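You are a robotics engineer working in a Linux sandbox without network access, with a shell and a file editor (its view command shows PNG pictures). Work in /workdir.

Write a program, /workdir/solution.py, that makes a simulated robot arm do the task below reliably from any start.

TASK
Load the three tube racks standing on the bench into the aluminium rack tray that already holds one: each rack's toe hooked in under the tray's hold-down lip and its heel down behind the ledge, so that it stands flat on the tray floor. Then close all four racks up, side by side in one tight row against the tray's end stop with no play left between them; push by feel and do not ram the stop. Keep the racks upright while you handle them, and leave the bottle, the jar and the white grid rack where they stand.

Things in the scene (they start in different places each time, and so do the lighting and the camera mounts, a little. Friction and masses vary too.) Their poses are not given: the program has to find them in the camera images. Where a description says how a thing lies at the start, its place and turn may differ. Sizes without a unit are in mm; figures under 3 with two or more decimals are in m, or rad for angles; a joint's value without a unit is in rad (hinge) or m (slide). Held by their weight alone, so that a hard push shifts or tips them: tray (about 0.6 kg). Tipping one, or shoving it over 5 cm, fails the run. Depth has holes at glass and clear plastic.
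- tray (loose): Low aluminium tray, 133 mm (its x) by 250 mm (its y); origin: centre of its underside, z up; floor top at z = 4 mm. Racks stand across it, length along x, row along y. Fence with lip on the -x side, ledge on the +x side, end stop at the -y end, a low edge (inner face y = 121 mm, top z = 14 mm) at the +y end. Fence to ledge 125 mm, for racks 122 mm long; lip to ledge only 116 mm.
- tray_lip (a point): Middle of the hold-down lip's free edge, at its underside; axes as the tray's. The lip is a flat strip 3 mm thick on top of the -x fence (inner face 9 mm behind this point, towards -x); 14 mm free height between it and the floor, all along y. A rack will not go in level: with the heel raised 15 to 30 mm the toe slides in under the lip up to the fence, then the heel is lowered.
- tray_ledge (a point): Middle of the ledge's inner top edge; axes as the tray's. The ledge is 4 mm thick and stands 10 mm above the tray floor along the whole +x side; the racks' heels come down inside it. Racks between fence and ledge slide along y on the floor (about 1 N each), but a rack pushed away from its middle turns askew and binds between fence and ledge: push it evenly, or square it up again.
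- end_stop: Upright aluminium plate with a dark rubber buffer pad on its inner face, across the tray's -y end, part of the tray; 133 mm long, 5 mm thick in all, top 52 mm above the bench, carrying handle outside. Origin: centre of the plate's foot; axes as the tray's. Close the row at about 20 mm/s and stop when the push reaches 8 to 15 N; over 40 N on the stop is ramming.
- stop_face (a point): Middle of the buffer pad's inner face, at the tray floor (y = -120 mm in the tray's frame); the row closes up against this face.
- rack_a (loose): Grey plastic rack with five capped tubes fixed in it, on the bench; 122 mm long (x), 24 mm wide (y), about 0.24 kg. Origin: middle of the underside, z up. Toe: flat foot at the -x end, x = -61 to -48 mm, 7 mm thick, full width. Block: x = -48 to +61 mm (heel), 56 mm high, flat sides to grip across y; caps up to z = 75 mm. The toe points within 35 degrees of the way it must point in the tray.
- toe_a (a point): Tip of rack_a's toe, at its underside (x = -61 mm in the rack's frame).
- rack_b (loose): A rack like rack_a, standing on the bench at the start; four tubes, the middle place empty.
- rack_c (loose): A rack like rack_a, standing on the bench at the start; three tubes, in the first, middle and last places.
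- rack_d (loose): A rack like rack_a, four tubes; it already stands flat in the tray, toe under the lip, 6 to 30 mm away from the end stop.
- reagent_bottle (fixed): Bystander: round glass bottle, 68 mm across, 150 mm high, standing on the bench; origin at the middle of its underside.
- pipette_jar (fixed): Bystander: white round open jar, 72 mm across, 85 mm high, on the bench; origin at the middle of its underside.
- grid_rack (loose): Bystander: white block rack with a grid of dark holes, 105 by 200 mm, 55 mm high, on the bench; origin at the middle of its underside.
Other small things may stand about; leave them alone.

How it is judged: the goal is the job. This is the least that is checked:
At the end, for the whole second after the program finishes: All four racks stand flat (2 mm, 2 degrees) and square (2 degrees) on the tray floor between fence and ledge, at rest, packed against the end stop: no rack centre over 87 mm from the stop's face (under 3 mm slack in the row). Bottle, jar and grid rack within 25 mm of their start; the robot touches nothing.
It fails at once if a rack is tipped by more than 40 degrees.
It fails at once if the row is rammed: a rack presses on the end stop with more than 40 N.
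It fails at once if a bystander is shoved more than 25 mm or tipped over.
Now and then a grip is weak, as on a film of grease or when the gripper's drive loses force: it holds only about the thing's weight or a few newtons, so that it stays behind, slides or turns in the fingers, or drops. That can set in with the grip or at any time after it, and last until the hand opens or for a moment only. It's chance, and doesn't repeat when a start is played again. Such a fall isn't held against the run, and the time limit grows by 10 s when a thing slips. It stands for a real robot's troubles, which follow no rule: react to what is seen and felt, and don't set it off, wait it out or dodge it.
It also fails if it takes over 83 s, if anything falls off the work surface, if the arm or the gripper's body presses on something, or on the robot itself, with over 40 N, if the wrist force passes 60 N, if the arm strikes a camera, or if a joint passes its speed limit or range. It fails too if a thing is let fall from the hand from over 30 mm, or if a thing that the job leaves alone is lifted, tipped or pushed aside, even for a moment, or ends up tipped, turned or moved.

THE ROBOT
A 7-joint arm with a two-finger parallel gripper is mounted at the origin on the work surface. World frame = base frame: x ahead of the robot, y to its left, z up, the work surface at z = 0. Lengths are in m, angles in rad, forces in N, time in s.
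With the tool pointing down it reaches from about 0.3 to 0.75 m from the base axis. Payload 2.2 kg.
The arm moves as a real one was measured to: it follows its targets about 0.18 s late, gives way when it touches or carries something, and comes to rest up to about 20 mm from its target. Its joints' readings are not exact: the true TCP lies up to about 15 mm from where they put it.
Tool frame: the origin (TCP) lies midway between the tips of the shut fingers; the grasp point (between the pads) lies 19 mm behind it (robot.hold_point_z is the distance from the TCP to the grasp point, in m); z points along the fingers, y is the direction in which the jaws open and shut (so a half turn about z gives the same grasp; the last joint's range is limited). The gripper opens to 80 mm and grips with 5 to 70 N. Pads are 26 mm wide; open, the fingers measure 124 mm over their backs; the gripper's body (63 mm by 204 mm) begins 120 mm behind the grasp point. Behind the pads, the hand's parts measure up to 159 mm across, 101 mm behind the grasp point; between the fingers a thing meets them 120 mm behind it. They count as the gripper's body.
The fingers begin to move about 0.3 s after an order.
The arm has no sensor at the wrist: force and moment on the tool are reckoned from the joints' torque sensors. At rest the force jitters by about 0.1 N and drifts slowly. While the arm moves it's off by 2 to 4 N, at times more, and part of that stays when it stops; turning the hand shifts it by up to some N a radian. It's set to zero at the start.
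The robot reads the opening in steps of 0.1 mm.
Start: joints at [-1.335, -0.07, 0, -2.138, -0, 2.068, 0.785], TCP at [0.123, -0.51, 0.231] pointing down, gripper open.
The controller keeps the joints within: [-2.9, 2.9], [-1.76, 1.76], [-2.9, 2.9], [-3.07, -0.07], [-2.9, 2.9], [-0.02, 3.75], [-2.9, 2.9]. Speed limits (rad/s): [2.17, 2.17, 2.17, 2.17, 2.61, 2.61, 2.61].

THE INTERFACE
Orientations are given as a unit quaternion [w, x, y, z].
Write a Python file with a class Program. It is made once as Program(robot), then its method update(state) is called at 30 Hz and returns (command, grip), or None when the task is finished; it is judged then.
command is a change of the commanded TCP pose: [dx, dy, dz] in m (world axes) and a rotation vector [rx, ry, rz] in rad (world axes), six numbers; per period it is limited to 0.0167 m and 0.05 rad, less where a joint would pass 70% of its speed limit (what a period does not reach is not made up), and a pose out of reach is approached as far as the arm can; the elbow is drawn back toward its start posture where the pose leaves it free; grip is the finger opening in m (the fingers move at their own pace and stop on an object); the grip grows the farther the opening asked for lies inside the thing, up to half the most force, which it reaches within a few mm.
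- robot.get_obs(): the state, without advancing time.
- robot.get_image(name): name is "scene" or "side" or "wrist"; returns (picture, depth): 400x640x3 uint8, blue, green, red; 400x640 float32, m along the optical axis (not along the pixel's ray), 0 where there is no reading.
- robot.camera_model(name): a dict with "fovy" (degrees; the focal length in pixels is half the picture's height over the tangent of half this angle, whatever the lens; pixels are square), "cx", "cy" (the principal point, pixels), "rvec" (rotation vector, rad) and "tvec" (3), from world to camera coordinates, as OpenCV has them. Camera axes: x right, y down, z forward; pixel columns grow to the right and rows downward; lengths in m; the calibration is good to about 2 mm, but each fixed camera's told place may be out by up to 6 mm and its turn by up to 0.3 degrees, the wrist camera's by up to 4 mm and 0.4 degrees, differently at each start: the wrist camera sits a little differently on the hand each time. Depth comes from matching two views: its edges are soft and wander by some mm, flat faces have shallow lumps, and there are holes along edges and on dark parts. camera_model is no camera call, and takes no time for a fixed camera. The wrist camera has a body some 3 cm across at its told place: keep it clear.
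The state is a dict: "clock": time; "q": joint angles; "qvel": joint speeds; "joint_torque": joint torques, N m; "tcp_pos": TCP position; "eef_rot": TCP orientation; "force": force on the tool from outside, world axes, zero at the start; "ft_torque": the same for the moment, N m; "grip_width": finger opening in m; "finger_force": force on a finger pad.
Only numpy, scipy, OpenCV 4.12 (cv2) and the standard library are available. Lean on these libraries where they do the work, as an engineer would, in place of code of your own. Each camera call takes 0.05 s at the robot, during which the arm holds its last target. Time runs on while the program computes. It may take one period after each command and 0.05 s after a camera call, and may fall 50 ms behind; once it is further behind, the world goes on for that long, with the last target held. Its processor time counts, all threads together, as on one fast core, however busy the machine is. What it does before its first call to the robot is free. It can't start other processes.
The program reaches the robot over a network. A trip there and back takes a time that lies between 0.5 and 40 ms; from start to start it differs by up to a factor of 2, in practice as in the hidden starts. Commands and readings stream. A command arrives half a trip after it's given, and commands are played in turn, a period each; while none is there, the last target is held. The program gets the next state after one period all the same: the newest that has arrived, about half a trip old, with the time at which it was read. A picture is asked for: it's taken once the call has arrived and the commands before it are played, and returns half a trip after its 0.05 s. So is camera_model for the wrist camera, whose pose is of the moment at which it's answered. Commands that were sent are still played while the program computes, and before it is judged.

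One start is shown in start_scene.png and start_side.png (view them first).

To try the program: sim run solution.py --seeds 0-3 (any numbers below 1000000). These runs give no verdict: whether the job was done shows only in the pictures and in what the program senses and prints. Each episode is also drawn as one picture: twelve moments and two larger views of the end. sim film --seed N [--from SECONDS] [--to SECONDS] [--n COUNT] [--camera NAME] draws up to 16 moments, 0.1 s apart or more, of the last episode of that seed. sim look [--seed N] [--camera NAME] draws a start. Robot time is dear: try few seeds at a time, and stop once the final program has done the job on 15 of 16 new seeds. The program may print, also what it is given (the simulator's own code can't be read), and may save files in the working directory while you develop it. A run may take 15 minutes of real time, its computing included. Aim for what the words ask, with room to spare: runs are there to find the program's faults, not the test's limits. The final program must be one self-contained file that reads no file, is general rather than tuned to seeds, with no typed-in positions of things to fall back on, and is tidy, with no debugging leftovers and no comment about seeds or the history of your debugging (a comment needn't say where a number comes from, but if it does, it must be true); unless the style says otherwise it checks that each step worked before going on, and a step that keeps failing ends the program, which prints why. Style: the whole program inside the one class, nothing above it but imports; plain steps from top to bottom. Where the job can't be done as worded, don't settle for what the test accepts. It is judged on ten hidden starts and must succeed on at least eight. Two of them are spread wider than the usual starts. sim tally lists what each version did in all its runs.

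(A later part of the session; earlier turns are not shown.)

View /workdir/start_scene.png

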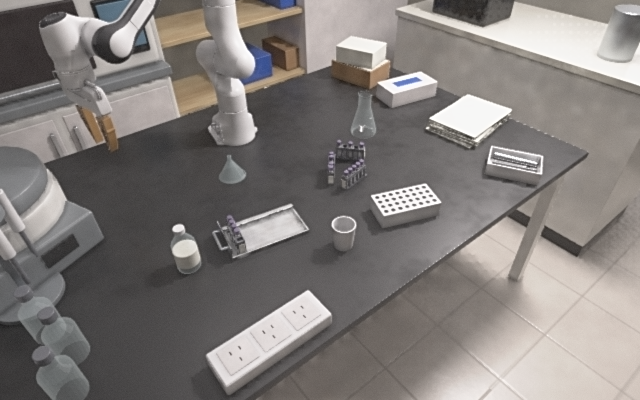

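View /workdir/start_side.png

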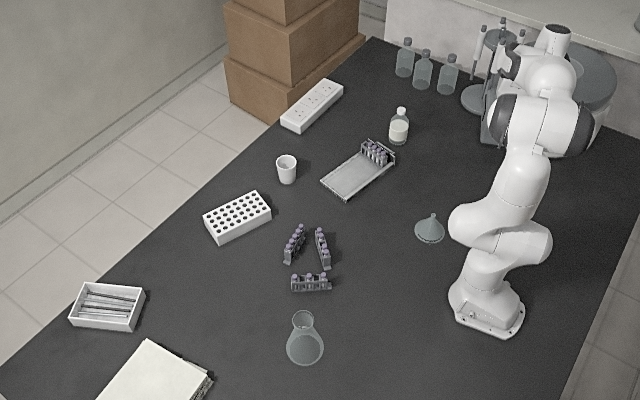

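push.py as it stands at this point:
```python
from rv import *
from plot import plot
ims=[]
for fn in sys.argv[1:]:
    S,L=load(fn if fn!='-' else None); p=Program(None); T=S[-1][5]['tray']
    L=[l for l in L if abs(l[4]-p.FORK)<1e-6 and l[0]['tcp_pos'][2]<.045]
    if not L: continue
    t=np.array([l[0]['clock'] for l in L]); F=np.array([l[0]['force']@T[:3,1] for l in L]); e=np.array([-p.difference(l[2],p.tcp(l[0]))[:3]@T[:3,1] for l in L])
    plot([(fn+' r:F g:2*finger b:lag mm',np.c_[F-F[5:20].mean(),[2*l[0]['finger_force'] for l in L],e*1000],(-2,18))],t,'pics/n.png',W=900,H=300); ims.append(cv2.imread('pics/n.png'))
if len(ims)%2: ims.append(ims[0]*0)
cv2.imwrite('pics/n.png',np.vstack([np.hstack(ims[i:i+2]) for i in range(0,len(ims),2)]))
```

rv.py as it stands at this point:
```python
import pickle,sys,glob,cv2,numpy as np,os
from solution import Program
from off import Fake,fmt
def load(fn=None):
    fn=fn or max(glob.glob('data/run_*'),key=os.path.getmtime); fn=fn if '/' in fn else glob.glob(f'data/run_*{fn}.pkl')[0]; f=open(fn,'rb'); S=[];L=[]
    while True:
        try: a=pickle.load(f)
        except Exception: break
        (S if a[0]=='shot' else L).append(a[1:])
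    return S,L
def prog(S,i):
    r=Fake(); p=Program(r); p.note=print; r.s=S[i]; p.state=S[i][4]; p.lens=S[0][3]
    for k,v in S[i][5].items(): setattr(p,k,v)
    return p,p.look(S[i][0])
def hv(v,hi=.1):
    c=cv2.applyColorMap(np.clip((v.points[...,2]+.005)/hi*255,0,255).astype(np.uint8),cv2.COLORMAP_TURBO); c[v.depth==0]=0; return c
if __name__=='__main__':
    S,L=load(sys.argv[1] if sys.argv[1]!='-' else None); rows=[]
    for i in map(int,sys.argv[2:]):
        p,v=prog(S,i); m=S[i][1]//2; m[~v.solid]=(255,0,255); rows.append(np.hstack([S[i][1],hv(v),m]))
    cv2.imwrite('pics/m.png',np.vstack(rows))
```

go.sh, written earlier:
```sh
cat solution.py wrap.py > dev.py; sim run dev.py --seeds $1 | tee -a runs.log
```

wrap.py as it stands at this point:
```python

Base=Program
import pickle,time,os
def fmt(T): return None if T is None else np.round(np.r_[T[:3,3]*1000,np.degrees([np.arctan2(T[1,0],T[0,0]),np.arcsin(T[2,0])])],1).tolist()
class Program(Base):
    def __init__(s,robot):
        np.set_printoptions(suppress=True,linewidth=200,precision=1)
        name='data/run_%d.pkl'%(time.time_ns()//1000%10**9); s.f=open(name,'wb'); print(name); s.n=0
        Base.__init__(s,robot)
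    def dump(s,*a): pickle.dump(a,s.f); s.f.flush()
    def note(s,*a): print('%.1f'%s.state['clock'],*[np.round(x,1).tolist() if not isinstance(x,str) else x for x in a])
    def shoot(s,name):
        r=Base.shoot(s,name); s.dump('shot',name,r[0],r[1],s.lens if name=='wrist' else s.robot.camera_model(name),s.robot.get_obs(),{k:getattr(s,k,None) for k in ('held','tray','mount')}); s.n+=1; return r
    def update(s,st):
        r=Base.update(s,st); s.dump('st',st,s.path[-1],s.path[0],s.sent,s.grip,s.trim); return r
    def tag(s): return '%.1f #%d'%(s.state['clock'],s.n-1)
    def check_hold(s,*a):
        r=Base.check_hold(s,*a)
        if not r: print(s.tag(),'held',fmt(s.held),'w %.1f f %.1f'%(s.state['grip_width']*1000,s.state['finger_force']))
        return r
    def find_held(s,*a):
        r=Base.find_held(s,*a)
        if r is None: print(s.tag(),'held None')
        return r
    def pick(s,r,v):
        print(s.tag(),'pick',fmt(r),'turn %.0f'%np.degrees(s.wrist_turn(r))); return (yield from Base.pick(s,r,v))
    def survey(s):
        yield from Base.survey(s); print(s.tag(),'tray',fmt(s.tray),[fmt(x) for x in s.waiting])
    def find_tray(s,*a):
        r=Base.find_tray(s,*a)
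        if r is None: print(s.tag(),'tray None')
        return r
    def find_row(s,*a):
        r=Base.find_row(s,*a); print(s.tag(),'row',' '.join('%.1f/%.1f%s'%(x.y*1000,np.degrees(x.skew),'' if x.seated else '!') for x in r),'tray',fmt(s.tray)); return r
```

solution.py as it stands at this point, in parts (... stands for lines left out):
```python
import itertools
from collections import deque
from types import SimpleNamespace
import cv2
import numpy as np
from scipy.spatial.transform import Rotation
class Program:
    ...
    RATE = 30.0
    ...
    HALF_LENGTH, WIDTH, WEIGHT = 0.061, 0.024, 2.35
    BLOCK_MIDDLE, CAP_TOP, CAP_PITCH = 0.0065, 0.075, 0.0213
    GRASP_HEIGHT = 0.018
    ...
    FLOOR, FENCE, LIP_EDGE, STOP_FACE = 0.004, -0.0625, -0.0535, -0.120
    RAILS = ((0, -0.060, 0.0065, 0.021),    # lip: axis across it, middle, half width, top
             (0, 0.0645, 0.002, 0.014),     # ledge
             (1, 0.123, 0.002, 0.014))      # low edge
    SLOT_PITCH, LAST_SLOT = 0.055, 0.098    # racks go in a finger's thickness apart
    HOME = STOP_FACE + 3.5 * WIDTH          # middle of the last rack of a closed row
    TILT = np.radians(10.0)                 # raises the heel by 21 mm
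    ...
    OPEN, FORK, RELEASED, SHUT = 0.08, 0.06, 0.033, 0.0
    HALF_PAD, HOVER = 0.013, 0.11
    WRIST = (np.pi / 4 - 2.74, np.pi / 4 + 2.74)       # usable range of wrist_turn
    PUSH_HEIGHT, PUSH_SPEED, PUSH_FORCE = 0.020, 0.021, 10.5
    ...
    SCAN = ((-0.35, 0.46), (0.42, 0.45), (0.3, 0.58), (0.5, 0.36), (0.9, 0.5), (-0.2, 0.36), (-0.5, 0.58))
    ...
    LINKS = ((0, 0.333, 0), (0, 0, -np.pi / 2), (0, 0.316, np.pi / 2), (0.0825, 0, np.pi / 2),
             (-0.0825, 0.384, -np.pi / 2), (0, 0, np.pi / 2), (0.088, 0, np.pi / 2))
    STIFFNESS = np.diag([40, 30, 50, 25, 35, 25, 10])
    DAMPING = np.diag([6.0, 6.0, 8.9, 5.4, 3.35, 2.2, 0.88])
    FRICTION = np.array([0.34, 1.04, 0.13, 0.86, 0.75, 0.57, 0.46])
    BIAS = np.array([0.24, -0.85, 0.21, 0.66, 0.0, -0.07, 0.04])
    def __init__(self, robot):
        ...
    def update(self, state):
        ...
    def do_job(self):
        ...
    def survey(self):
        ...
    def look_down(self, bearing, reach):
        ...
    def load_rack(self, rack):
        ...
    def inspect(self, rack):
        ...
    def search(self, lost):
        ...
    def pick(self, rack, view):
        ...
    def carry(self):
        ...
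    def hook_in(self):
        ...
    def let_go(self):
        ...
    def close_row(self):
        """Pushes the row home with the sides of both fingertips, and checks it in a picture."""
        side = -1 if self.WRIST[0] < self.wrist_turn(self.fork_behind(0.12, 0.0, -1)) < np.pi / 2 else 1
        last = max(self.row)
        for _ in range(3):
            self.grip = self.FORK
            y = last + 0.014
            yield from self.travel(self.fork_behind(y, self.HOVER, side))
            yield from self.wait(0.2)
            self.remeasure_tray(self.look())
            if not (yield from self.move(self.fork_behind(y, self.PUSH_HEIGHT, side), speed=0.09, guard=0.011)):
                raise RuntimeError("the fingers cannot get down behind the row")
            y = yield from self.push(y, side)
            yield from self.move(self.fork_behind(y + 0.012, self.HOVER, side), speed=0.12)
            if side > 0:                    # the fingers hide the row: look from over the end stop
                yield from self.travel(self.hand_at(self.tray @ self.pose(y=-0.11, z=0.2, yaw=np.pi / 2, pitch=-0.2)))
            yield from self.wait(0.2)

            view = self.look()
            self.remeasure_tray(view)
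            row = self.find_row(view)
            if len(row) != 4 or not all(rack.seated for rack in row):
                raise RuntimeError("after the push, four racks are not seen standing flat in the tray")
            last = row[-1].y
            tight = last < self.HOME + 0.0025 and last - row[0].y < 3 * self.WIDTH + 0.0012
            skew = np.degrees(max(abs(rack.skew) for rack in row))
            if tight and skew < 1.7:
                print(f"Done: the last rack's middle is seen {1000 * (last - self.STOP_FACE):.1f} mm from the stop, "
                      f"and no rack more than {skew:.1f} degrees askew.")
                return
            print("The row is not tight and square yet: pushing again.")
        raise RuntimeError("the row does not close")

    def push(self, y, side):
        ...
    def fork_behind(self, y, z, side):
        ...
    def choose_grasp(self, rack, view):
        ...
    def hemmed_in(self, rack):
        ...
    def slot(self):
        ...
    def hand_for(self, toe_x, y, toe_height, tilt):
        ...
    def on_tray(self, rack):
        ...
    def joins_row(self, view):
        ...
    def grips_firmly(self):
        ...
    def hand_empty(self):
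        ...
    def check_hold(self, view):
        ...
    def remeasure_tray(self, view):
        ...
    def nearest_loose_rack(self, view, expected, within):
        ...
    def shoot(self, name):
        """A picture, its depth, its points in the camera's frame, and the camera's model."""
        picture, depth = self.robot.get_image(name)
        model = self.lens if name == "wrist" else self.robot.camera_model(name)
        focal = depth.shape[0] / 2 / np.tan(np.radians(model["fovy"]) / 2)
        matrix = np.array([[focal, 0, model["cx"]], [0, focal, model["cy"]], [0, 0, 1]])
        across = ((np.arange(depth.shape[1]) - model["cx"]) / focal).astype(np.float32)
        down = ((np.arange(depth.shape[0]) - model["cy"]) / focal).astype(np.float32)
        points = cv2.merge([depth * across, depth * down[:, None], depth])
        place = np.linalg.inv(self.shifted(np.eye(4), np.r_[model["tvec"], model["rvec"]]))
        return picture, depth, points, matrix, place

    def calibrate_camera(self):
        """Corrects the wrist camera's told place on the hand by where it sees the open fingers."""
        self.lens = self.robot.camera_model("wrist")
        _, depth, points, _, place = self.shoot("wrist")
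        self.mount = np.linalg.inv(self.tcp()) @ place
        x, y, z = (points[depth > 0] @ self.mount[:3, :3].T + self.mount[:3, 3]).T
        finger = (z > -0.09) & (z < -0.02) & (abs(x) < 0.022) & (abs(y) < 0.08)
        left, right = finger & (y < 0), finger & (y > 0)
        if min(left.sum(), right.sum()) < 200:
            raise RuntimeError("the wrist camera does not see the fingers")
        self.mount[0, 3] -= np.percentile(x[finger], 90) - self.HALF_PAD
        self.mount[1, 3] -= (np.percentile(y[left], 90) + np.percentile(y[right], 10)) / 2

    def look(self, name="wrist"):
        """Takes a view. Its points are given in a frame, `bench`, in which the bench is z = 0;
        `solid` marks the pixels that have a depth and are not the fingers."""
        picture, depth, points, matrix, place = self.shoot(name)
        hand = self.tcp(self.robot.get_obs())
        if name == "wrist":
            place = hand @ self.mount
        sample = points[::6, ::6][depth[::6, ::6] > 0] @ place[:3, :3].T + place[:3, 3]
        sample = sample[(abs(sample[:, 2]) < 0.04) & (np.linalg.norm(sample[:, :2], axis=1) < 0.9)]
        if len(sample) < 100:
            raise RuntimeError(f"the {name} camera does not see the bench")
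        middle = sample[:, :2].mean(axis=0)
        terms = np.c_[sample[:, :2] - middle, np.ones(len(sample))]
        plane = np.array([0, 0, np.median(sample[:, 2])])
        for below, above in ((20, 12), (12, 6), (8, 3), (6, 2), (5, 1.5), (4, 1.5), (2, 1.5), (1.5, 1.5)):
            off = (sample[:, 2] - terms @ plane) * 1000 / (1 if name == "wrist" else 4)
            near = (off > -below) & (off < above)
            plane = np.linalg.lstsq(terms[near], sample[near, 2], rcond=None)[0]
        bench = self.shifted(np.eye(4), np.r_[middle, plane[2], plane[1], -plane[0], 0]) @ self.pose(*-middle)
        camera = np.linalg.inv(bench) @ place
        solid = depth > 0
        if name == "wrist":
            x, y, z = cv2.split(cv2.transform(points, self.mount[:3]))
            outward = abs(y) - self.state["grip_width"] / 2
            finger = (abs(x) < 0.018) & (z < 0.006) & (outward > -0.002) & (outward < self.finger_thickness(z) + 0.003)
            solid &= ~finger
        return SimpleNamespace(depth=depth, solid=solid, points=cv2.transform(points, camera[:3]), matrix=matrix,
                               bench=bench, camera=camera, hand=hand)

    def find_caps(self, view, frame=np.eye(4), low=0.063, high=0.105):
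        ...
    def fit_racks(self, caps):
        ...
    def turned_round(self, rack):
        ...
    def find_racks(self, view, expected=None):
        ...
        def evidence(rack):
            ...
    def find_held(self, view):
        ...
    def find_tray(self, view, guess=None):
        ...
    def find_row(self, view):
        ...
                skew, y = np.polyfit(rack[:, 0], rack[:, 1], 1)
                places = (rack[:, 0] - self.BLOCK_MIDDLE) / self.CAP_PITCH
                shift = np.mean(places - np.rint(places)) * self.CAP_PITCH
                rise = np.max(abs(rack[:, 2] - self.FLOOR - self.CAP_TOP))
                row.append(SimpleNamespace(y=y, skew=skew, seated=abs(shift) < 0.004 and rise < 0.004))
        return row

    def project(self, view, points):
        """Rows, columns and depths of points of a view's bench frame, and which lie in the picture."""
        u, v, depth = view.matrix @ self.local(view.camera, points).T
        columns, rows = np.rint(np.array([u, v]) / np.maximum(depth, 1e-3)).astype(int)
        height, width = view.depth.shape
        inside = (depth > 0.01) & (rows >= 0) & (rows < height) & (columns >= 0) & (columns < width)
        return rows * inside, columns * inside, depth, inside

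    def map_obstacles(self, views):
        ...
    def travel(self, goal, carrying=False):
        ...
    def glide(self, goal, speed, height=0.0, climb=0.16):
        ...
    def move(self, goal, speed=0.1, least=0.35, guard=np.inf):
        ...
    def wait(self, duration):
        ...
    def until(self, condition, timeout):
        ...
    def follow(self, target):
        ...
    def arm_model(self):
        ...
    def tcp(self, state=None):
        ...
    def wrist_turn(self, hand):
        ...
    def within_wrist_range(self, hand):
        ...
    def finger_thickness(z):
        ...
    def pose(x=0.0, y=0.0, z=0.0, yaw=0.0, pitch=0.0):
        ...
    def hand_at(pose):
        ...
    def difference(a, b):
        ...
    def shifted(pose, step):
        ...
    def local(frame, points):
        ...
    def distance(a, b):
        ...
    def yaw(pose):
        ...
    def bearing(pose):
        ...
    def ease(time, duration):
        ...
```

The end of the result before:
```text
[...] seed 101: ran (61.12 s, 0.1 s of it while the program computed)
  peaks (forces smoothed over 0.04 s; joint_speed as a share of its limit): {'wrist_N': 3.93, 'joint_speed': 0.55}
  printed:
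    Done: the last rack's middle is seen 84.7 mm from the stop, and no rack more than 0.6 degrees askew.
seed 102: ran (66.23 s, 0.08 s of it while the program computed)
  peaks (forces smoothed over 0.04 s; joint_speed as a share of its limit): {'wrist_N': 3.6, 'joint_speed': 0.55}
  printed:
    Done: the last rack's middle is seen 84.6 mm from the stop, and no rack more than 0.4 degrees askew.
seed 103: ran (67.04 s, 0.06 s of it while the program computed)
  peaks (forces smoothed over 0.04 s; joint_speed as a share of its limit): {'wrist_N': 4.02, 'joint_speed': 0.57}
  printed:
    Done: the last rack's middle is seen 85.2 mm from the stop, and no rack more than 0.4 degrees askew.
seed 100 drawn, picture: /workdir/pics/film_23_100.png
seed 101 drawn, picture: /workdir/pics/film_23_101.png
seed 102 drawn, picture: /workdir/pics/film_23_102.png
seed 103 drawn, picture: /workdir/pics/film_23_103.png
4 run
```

```bash
cd /workdir; sh go.sh 100; python3 push.py -; python3 - <<'E'
from rv import *
S,L=load(); ims=[]
for i in range(len(S)):
    if abs(S[i][4]['grip_width']-.06)>.002: continue
    p,v=prog(S,i); p.remeasure_tray(v); row=p.find_row(v)
    if len(row)<4 or row[-1].y>0: continue
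    print(i,[(round(r.y*1000,1),round(np.degrees(r.skew),1)) for r in row]); P=p.local(np.linalg.inv(v.bench)@p.tray,v.points[v.solid])*1000
    im=np.zeros((450,1900,3),np.uint8)
    for y in (-125,-120,-96,-72,-48,-24,121,125): cv2.line(im,(int(950+y*7),0),(int(950+y*7),450),(0,120,0))
    for x,y,z in P[(abs(P[:,1])<135)&(abs(P[:,0])<66)&(P[:,2]<85)]:
        if abs(x)<35 or (x<-56 and y<-100): cv2.circle(im,(int(950+y*7),int(430-z*5)),1,(255,255,255) if x>-50 else (0,0,255))
    im[:400,1000:1640]=S[i][1]//2+im[:400,1000:1640]//2; ims.append(im)
cv2.imwrite('pics/m.png',np.vstack(ims[:2]))
E
```

View /workdir/pics/m.png

View /workdir/pics/n.png

```text
seed 100: ran (68.7 s, 0.08 s of it while the program computed)
  peaks (forces smoothed over 0.04 s; joint_speed as a share of its limit): {'wrist_N': 4.32, 'joint_speed': 0.59}
  printed:
    data/run_633297347.pkl
    2.6 #3 row -86.3/0.6 tray [581.9, -134.6, 9.9, -12.2, 0.8]
    4.3 #4 tray [581.9, -134.6, 9.9, -12.2, 0.8] [[584.4, 420.3, 9.5, 55.3, 0.5], [640.9, 88.6, 15.2, -75.8, 0.6], [522.3, 119.4, 12.1, 155.5, -1.8]]
    7.1 #5 pick [638.1, 83.4, 7.5, -75.0, 1.1] turn -82
    17.6 #10 row -86.0/0.3 -30.1/0.1 tray [583.5, -131.4, 6.9, -12.3, 1.0]
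    21.4 #11 pick [517.1, 120.7, 6.7, 156.1, -1.1] turn 143
    34.0 #16 row -86.0/0.6 -30.5/1.2 25.1/-0.0 tray [584.3, -130.2, 7.8, -12.2, 1.1]
    36.2 #17 pick [587.9, 426.5, 8.2, 55.1, 1.0] turn 19
    47.6 #22 row -85.8/0.1 -29.6/0.6 25.4/0.3 79.6/-0.4 tray [585.5, -129.5, 8.4, -11.5, 1.1]
    58.8 #24 row -104.7/0.0 -81.2/0.2 -57.4/0.4 -33.4/0.0 tray [582.1, -134.9, 8.4, -12.1, 0.9]
    The row is not tight and square yet: pushing again.
    63.1 #26 row -104.8/0.5 -81.0/0.2 -57.6/0.2 -33.5/-0.2 tray [580.6, -142.7, 8.5, -12.7, 0.9]
    The row is not tight and square yet: pushing again.
    67.3 #28 row -104.8/1.0 -81.1/0.1 -57.6/0.4 -33.5/-0.0 tray [579.2, -151.3, 8.5, -13.0, 0.9]
    The row is not tight and square yet: pushing again.
    Stopped: the row does not close
seed 100 drawn, picture: /workdir/pics/film_24_100.png
1 run
24 [(np.float64(-104.7), np.float64(0.0)), (np.float64(-81.2), np.float64(0.2)), (np.float64(-57.4), np.float64(0.4)), (np.float64(-33.4), np.float64(0.0))]
25 [(np.float64(-104.8), np.float64(0.6)), (np.float64(-81.2), np.float64(0.3)), (np.float64(-57.8), np.float64(0.1)), (np.float64(-33.6), np.float64(-0.0))]
26 [(np.float64(-104.8), np.float64(0.5)), (np.float64(-81.0), np.float64(0.2)), (np.float64(-57.6), np.float64(0.2)), (np.float64(-33.5), np.float64(-0.2))]
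27 [(np.float64(-105.0), np.float64(0.7)), (np.float64(-81.4), np.float64(-0.1)), (np.float64(-57.9), np.float64(-0.0)), (np.float64(-34.0), np.float64(-0.4))]
28 [(np.float64(-104.8), np.float64(1.0)), (np.float64(-81.1), np.float64(0.1)), (np.float64(-57.6), np.float64(0.4)), (np.float64(-33.5), np.float64(-0.0))]
```

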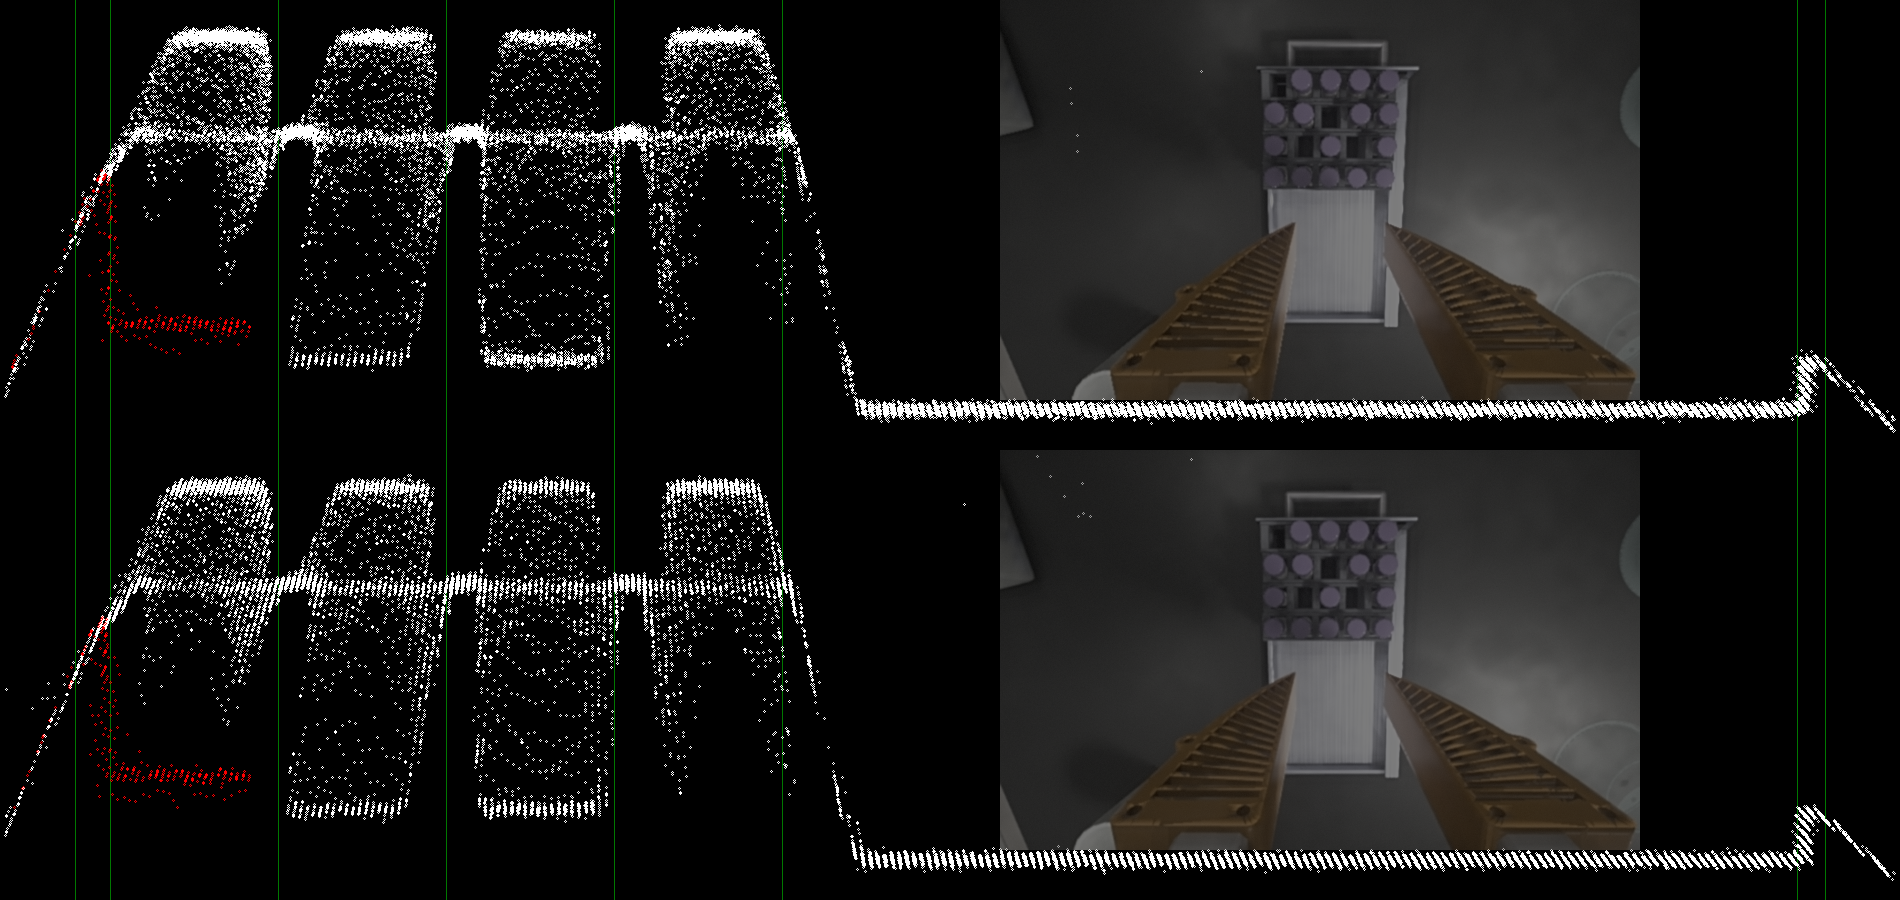

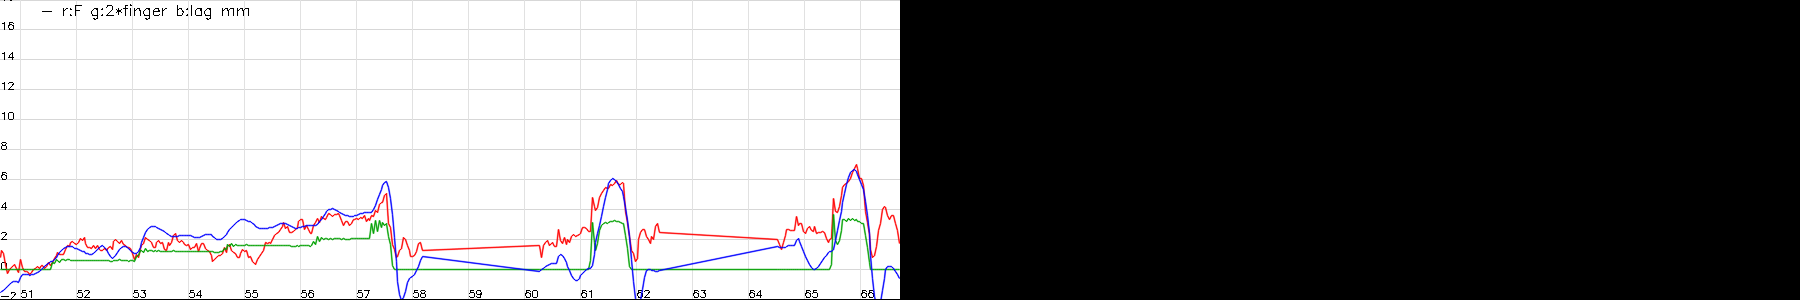

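```bash
cd /workdir; python3 - <<'E'
from rv import *
for fn in sorted(glob.glob('data/run_*'),key=os.path.getmtime)[2:]:
  S,L=load(fn)
  for i in range(len(S)):
    if abs(S[i][4]['grip_width']-.06)>.002: continue
    p,v=prog(S,i); p.remeasure_tray(v); row=p.find_row(v)
    if len(row)<4 or row[-1].y>0: continue
    x,y,z=p.local(np.linalg.inv(v.bench)@p.tray,v.points[v.solid]).T*1000
    m=(x>-65)&(x<-54)&(abs(y+122)<7)&(z>28)&(z<48); m2=(x>-65)&(x<-54)&(abs(y+122)<7)&(z>48)&(z<55)
    print(fn[9:],i,m.sum(),m2.sum(),np.array([np.median(y[m]),np.median(y[m2]),row[0].y*1000,row[0].y*1000-np.median(y[m]),row[0].y*1000-np.median(y[m2]),row[-1].y*1000-np.median(y[m]),row[-1].y*1000-np.median(y[m2])]))
E
```

```text
216537679.pkl 24 75 38 [-121.52 -121.85 -106.53   14.99   15.32   86.38   86.71]
216781893.pkl 24 71 46 [-123.14 -123.99 -107.42   15.72   16.57   87.49   88.35]
216782008.pkl 25 72 44 [-120.54 -121.37 -105.49   15.05   15.88   86.45   87.28]
216781802.pkl 24 74 43 [-120.76 -121.64 -106.32   14.44   15.31   85.87   86.74]
216781949.pkl 26 86 41 [-119.97 -120.95 -106.     13.97   14.94   85.52   86.49]
216915313.pkl 24 83 45 [-121.86 -122.22 -106.19   15.67   16.04   87.36   87.72]
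216924626.pkl 24 84 48 [-121.75 -123.16 -107.38   14.37   15.78   86.36   87.78]
217398991.pkl 25 68 33 [-121.97 -122.3  -105.98   16.     16.32   87.21   87.54]
217398892.pkl 24 74 43 [-120.28 -121.08 -105.7    14.58   15.38   85.65   86.45]
217398887.pkl 24 83 35 [-123.08 -123.7  -107.26   15.82   16.44   87.5    88.12]
631769783.pkl 32 95 31 [-118.59 -119.3  -103.62   14.97   15.68   86.74   87.46]
631769783.pkl 33 0 0 [    nan     nan -107.26     nan     nan     nan     nan]
873096165.pkl 26 71 37 [-121.68 -122.46 -106.8    14.88   15.66   86.6    87.38]
49337920.pkl 27 91 42 [-122.   -122.78 -106.79   15.2    15.99   86.67   87.46]
633297347.pkl 24 81 25 [-120.07 -120.72 -104.69   15.38   16.03   86.65   87.29]
633297347.pkl 25 73 33 [-120.59 -121.12 -104.78   15.81   16.33   86.95   87.48]
633297347.pkl 26 77 34 [-120.29 -120.68 -104.76   15.52   15.91   86.79   87.18]
633297347.pkl 27 81 36 [-120.08 -120.87 -104.98   15.11   15.9    86.06   86.86]
633297347.pkl 28 83 39 [-119.56 -120.29 -104.75   14.81   15.54   86.11   86.84]
numpy/_core/fromnumeric.py:3860: RuntimeWarning: Mean of empty slice.
  return _methods._mean(a, axis=axis, dtype=dtype,
numpy/_core/_methods.py:144: RuntimeWarning: invalid value encountered in scalar divide
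  ret = ret.dtype.type(ret / rcount)
```

```bash
cd /workdir; python3 - <<'E'
s=open('solution.py').read()
def rep(a,b):
    global s
    assert s.count(a)==1,(s.count(a),a); s=s.replace(a,b)
rep('''            tight = last < self.HOME + 0.0025 and last - row[0].y < 3 * self.WIDTH + 0.0012
''','''            slack = last - self.find_stop(view) - 3.5 * self.WIDTH
''')
rep('''            if tight and skew < 1.7:
                print(f"Done: the last rack's middle is seen {1000 * (last - self.STOP_FACE):.1f} mm from the stop, "
                      f"and no rack more than {skew:.1f} degrees askew.")
''','''            if slack < 0.0016 and skew < 1.7:
                print(f"Done: the row is seen with {1000 * slack:.1f} mm of slack, at most {skew:.1f} degrees askew.")
''')
rep('''    def project(''','''    def find_stop(self, view):
        """The y of the buffer pad's face, from the bare plate that shows beside the racks' toes."""
        x, y, z = self.local(np.linalg.inv(view.bench) @ self.tray, view.points[view.solid]).T
        plate = y[(x > -0.065) & (x < -0.054) & (abs(y - self.STOP_FACE + 0.002) < 0.007) & (abs(z - 0.038) < 0.01)]
        return np.median(plate) + self.BUFFER if len(plate) >= 20 else self.STOP_FACE

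    def project(''')
rep("    RAILS = (","    BUFFER = 0.003                          # how far the pad stands out from the end stop's plate\n    RAILS = (")
rep('''"""A picture, its depth, its points in the camera's frame, and the camera's model."""
        picture, depth =''','''"""A depth picture, its points in the camera's frame, and the camera's matrix and told pose."""
        _, depth =''')
rep("return picture, depth, points, matrix, place","return depth, points, matrix, place")
rep("_, depth, points, _, place =","depth, points, _, place =")
rep("picture, depth, points, matrix, place =","depth, points, matrix, place =")
open('solution.py','w').write(s)
s=open('wrap.py').read().replace("name,r[0],r[1],","name,np.zeros((400,640,3),np.uint8),r[0],"); open('wrap.py','w').write(s)
E
awk 'length>120' solution.py; sim run solution.py --seeds 200-203 | tee final.log;  sim run solution.py --seeds 204-207 | tee -a final.log
```

```text
seed 200: ran (69.71 s, 0.06 s of it while the program computed)
  peaks (forces smoothed over 0.04 s; joint_speed as a share of its limit): {'wrist_N': 4.22, 'joint_speed': 0.51}
  printed:
    The rack slipped as it was lifted.
    Done: the row is seen with 0.1 mm of slack, at most 0.4 degrees askew.
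seed 201: ran (59.78 s, 0.1 s of it while the program computed)
  peaks (forces smoothed over 0.04 s; joint_speed as a share of its limit): {'wrist_N': 4.23, 'joint_speed': 0.56}
  printed:
    Done: the row is seen with 0.4 mm of slack, at most 0.2 degrees askew.
seed 202: ran (62.73 s, 0.12 s of it while the program computed)
  peaks (forces smoothed over 0.04 s; joint_speed as a share of its limit): {'wrist_N': 4.54, 'joint_speed': 0.58}
  printed:
    Done: the row is seen with -0.2 mm of slack, at most 0.5 degrees askew.
seed 203: ran (58.53 s, 0.06 s of it while the program computed)
  peaks (forces smoothed over 0.04 s; joint_speed as a share of its limit): {'wrist_N': 4.07, 'joint_speed': 0.55}
  printed:
    The grip has given way: going on from where the rack now sits.
    Done: the row is seen with 0.5 mm of slack, at most 1.1 degrees askew.
seed 200 drawn, picture: /workdir/pics/film_28_200.png
seed 201 drawn, picture: /workdir/pics/film_28_201.png
seed 202 drawn, picture: /workdir/pics/film_28_202.png
seed 203 drawn, picture: /workdir/pics/film_28_203.png
4 run
seed 204: ran (61.35 s, 0.11 s of it while the program computed)
  peaks (forces smoothed over 0.04 s; joint_speed as a share of its limit): {'wrist_N': 4.5, 'joint_speed': 0.71}
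  printed:
    Done: the row is seen with -0.9 mm of slack, at most 0.3 degrees askew.
seed 205: ran (58.82 s, 0.11 s of it while the program computed)
  peaks (forces smoothed over 0.04 s; joint_speed as a share of its limit): {'wrist_N': 4.15, 'joint_speed': 0.54}
  printed:
    Done: the row is seen with 0.3 mm of slack, at most 0.5 degrees askew.
seed 206: ran (59.09 s, 0.15 s of it while the program computed)
  peaks (forces smoothed over 0.04 s; joint_speed as a share of its limit): {'wrist_N': 3.86, 'joint_speed': 0.53}
  printed:
    Done: the row is seen with 0.1 mm of slack, at most 0.9 degrees askew.
seed 207: ran (62.83 s, 0.08 s of it while the program computed)
  peaks (forces smoothed over 0.04 s; joint_speed as a share of its limit): {'wrist_N': 4.43, 'joint_speed': 0.6}
  printed:
    The rack slipped as it was lifted.
    Done: the row is seen with -0.8 mm of slack, at most 0.2 degrees askew.
seed 204 drawn, picture: /workdir/pics/film_32_204.png
seed 205 drawn, picture: /workdir/pics/film_32_205.png
seed 206 drawn, picture: /workdir/pics/film_32_206.png
seed 207 drawn, picture: /workdir/pics/film_32_207.png
4 run
```

```bash
cd /workdir; sim run solution.py --seeds 208-211 | tee -a final.log;  sim run solution.py --seeds 212-215 | tee -a final.log
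```

```text
seed 208: ran (60.81 s, 0.08 s of it while the program computed)
  peaks (forces smoothed over 0.04 s; joint_speed as a share of its limit): {'wrist_N': 4.53, 'joint_speed': 0.67}
  printed:
    Done: the row is seen with -0.3 mm of slack, at most 0.7 degrees askew.
seed 209: ran (72.73 s, 0.08 s of it while the program computed)
  peaks (forces smoothed over 0.04 s; joint_speed as a share of its limit): {'wrist_N': 4.14, 'joint_speed': 0.52}
  printed:
    Done: the row is seen with 0.1 mm of slack, at most 0.5 degrees askew.
seed 210: ran (66.21 s, 0.07 s of it while the program computed)
  peaks (forces smoothed over 0.04 s; joint_speed as a share of its limit): {'wrist_N': 4.32, 'joint_speed': 0.6}
  printed:
    Done: the row is seen with -0.6 mm of slack, at most 0.5 degrees askew.
seed 211: ran (59.29 s, 0.08 s of it while the program computed)
  peaks (forces smoothed over 0.04 s; joint_speed as a share of its limit): {'wrist_N': 4.5, 'joint_speed': 0.59}
  printed:
    Done: the row is seen with -0.2 mm of slack, at most 0.8 degrees askew.
seed 208 drawn, picture: /workdir/pics/film_36_208.png
seed 209 drawn, picture: /workdir/pics/film_36_209.png
seed 210 drawn, picture: /workdir/pics/film_36_210.png
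seed 211 drawn, picture: /workdir/pics/film_36_211.png
4 run
seed 212: ran (61.29 s, 0.08 s of it while the program computed)
  peaks (forces smoothed over 0.04 s; joint_speed as a share of its limit): {'wrist_N': 3.94, 'joint_speed': 0.59}
  printed:
    Done: the row is seen with -0.3 mm of slack, at most 0.6 degrees askew.
seed 213: ran (57.98 s, 0.07 s of it while the program computed)
  peaks (forces smoothed over 0.04 s; joint_speed as a share of its limit): {'wrist_N': 4.23, 'joint_speed': 0.58}
  printed:
    Done: the row is seen with 0.6 mm of slack, at most 0.2 degrees askew.
seed 214: ran (62.08 s, 0.12 s of it while the program computed)
  peaks (forces smoothed over 0.04 s; joint_speed as a share of its limit): {'wrist_N': 4.42, 'joint_speed': 0.56}
  printed:
    The grip has given way: going on from where the rack now sits.
    Done: the row is seen with -0.4 mm of slack, at most 1.1 degrees askew.
seed 215: ran (55.68 s, 0.07 s of it while the program computed)
  peaks (forces smoothed over 0.04 s; joint_speed as a share of its limit): {'wrist_N': 4.25, 'joint_speed': 0.71}
  printed:
    Done: the row is seen with -0.3 mm of slack, at most 1.0 degrees askew.
seed 212 drawn, picture: /workdir/pics/film_40_212.png
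seed 213 drawn, picture: /workdir/pics/film_40_213.png
seed 214 drawn, picture: /workdir/pics/film_40_214.png
seed 215 drawn, picture: /workdir/pics/film_40_215.png
4 run
```

```bash
cd /workdir; python3 - <<'E'
import cv2,numpy as np,glob
W=[];D=[]
for s in range(200,216):
    im=cv2.imread(glob.glob(f'pics/film_*_{s}.png')[0]); w=im[675:1000,130:480].copy(); cv2.putText(w,str(s),(5,315),0,.7,(0,255,255),2); W.append(w)
    a=im[20:225,0:300]; b=im[470:675,900:1200]; g=lambda x:cv2.cvtColor(x,cv2.COLOR_BGR2GRAY)
    d=cv2.resize(np.dstack([g(b),g(b),g(a)])[30:160,30:290],None,fx=1.85,fy=1.85,interpolation=cv2.INTER_CUBIC); cv2.putText(d,str(s),(5,20),0,.6,(0,255,255),2); D.append(d)
cv2.imwrite('pics/m.png',np.vstack([np.hstack(W[i:i+4]) for i in range(0,16,4)])); cv2.imwrite('pics/n.png',np.vstack([np.hstack(D[i:i+4]) for i in range(0,16,4)]))
E
sim tally | tail -30; grep -n "note\|seed\|open(" solution.py; wc -l solution.py
```

View /workdir/pics/m.png

View /workdir/pics/n.png

```text
versions 1-1: 2 runs
version 2, probe2.py: 1 runs, on seeds 2; peak wrist force 2 N, highest fall 0 mm, largest shift of a thing to be left alone 0 mm
version 3, dev.py: 1 runs, on seeds 0; peak wrist force 4 N, highest fall 0 mm, largest shift of a thing to be left alone 0 mm
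version 4, dev.py: 1 runs, on seeds 0; peak wrist force 5 N, highest fall 0 mm, largest shift of a thing to be left alone 0 mm
version 5, dev.py: 1 runs, on seeds 0; peak wrist force 5 N, highest fall 0 mm, largest shift of a thing to be left alone 0 mm
version 6, dev.py: 6 runs, on seeds 1-6; peak wrist force 10 N, highest fall 0 mm, largest shift of a thing to be left alone 0 mm
version 7, dev.py: 4 runs, on seeds 7,9,11,14; peak wrist force 4 N, highest fall 0 mm, largest shift of a thing to be left alone 0 mm
version 8, devA.py: 1 runs, on seeds 8; peak wrist force 5 N, highest fall 0 mm, largest shift of a thing to be left alone 0 mm
version 9, devB.py: 1 runs, on seeds 10; peak wrist force 4 N, highest fall 66 mm, largest shift of a thing to be left alone 0 mm
version 10, devC.py: 1 runs, on seeds 12; peak wrist force 4 N, highest fall 1 mm, largest shift of a thing to be left alone 0 mm
version 11, solution.py: 4 runs, on seeds 100-103; peak wrist force 4 N, highest fall 0 mm, largest shift of a thing to be left alone 0 mm
version 12, dev.py: 1 runs, on seeds 100; peak wrist force 4 N, highest fall 0 mm, largest shift of a thing to be left alone 0 mm
version 13, solution.py as it stands: 16 runs, on seeds 200-215; peak wrist force 4 N, highest fall 0 mm, largest shift of a thing to be left alone 0 mm
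349:        """Whether one more rack stands flat in the tray, leaving room for the rest; if so, notes it."""
750 solution.py
```

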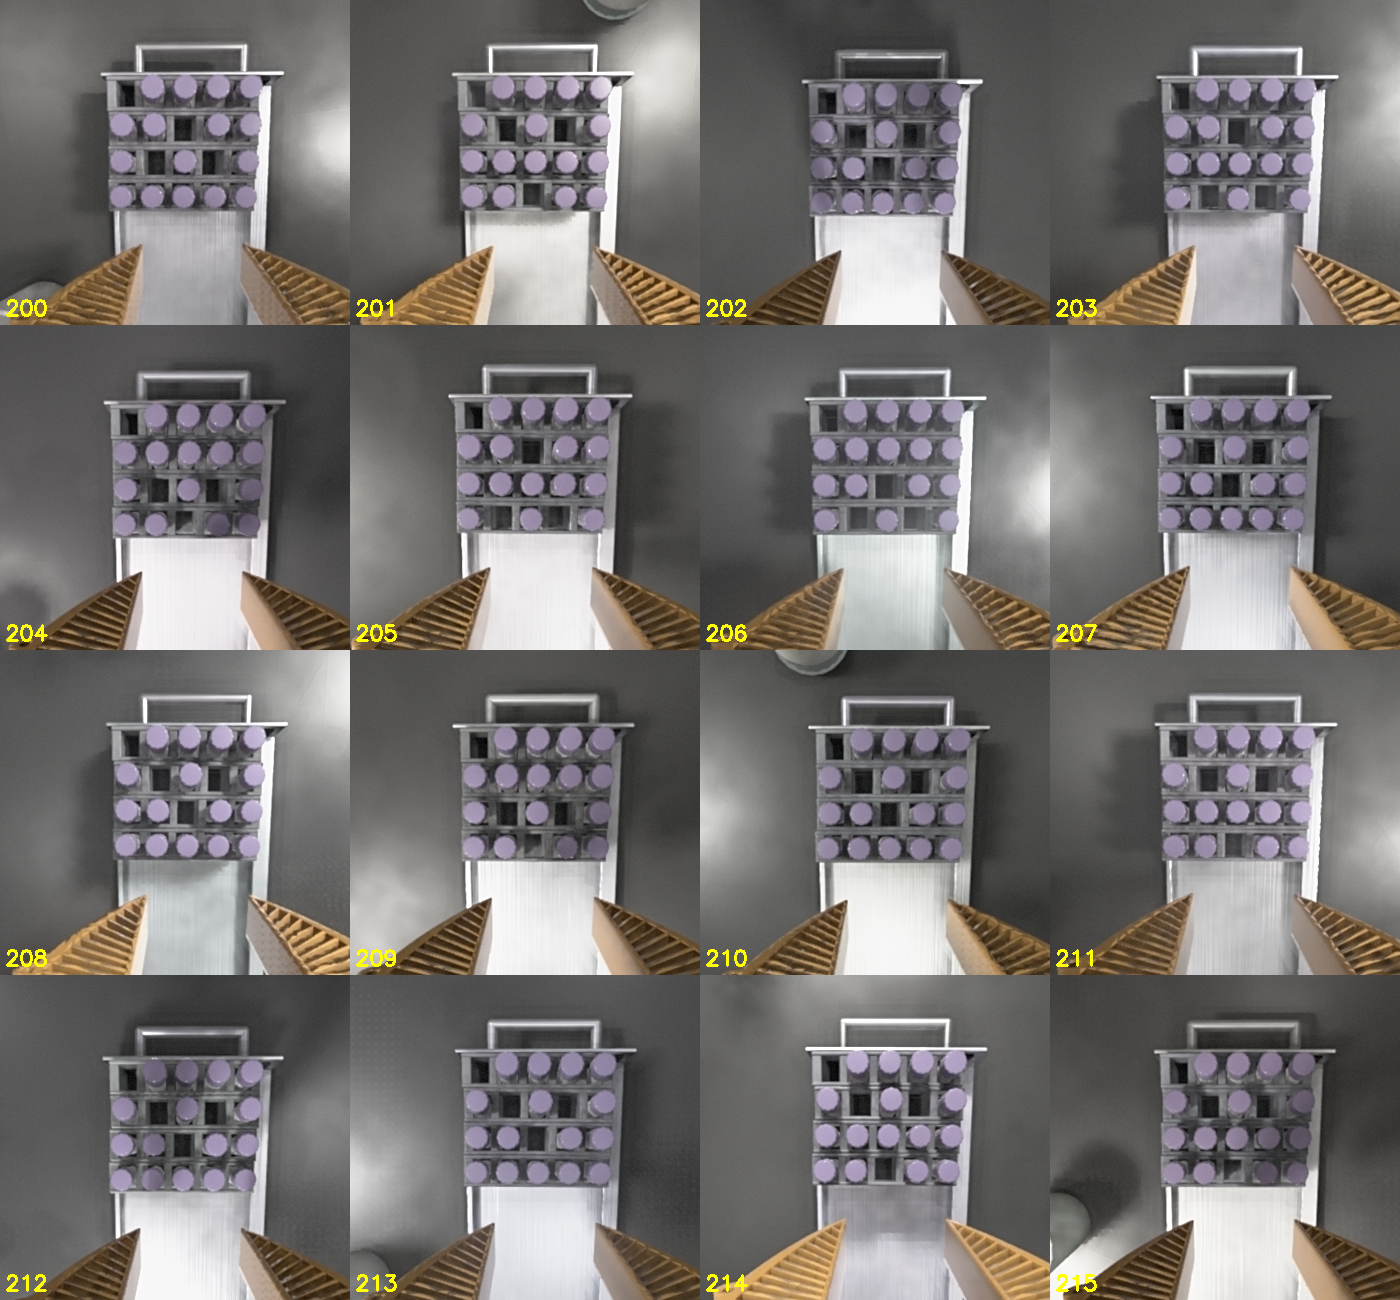

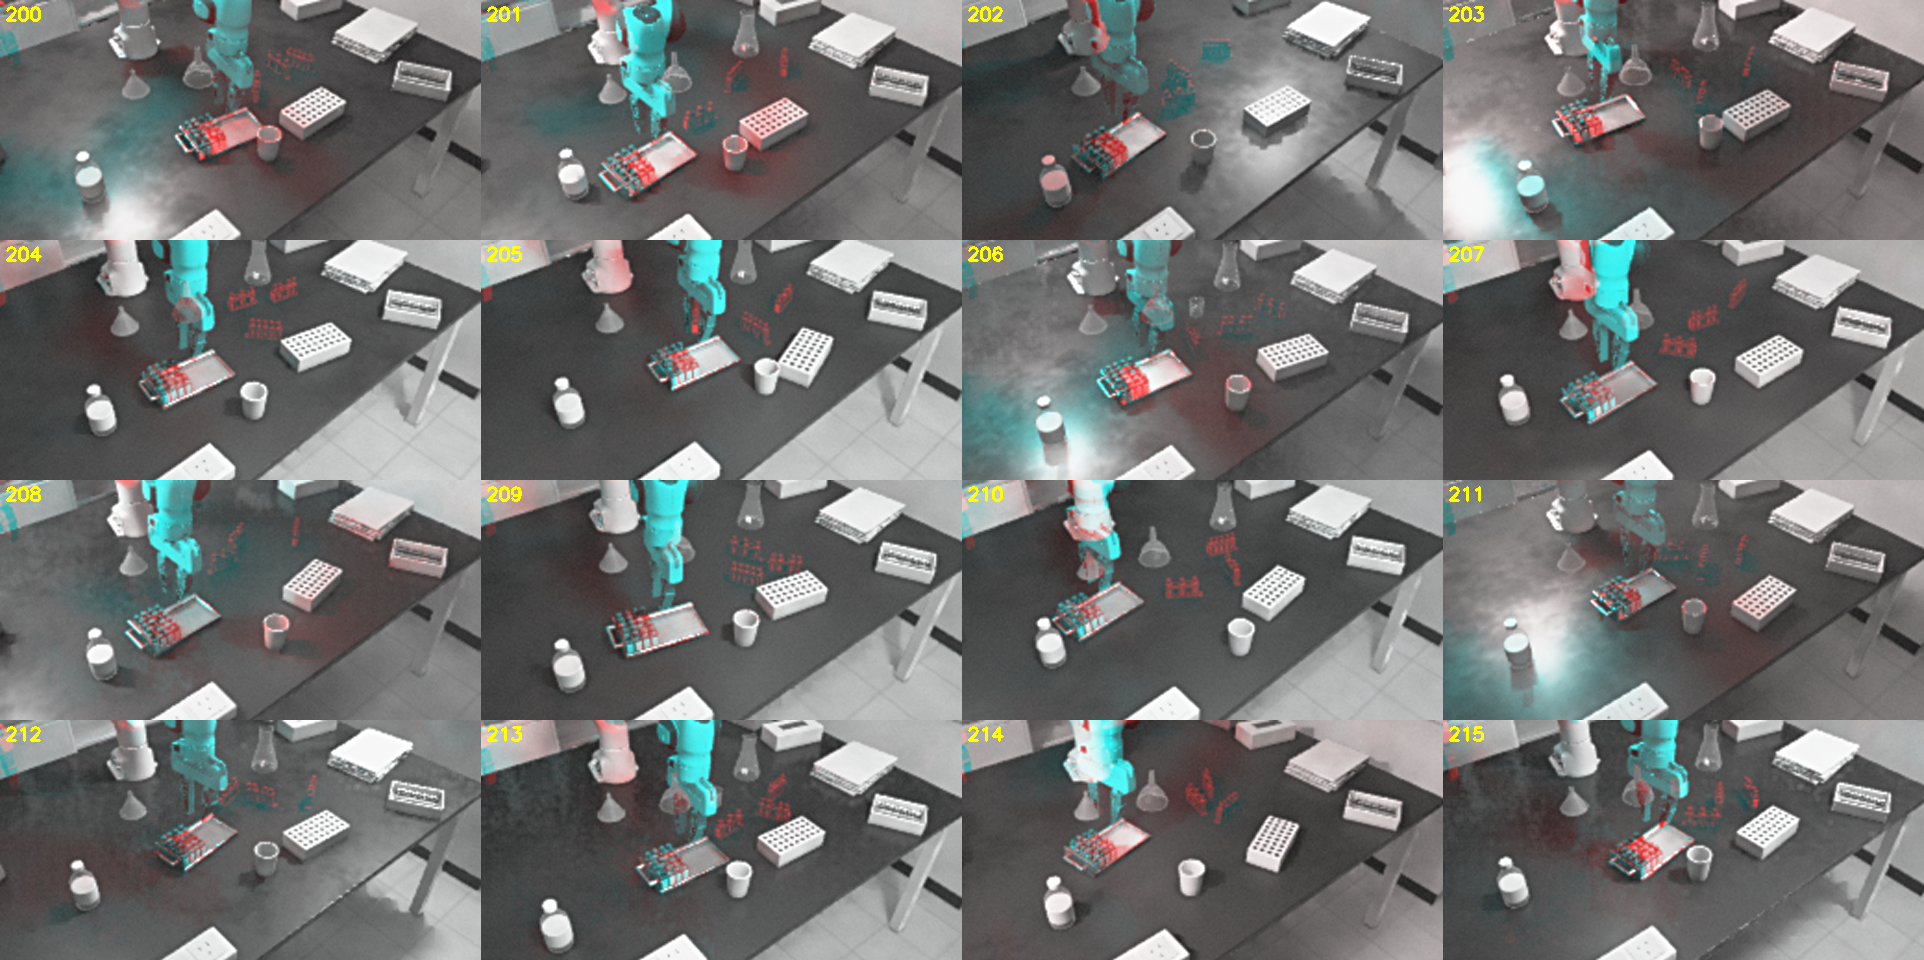

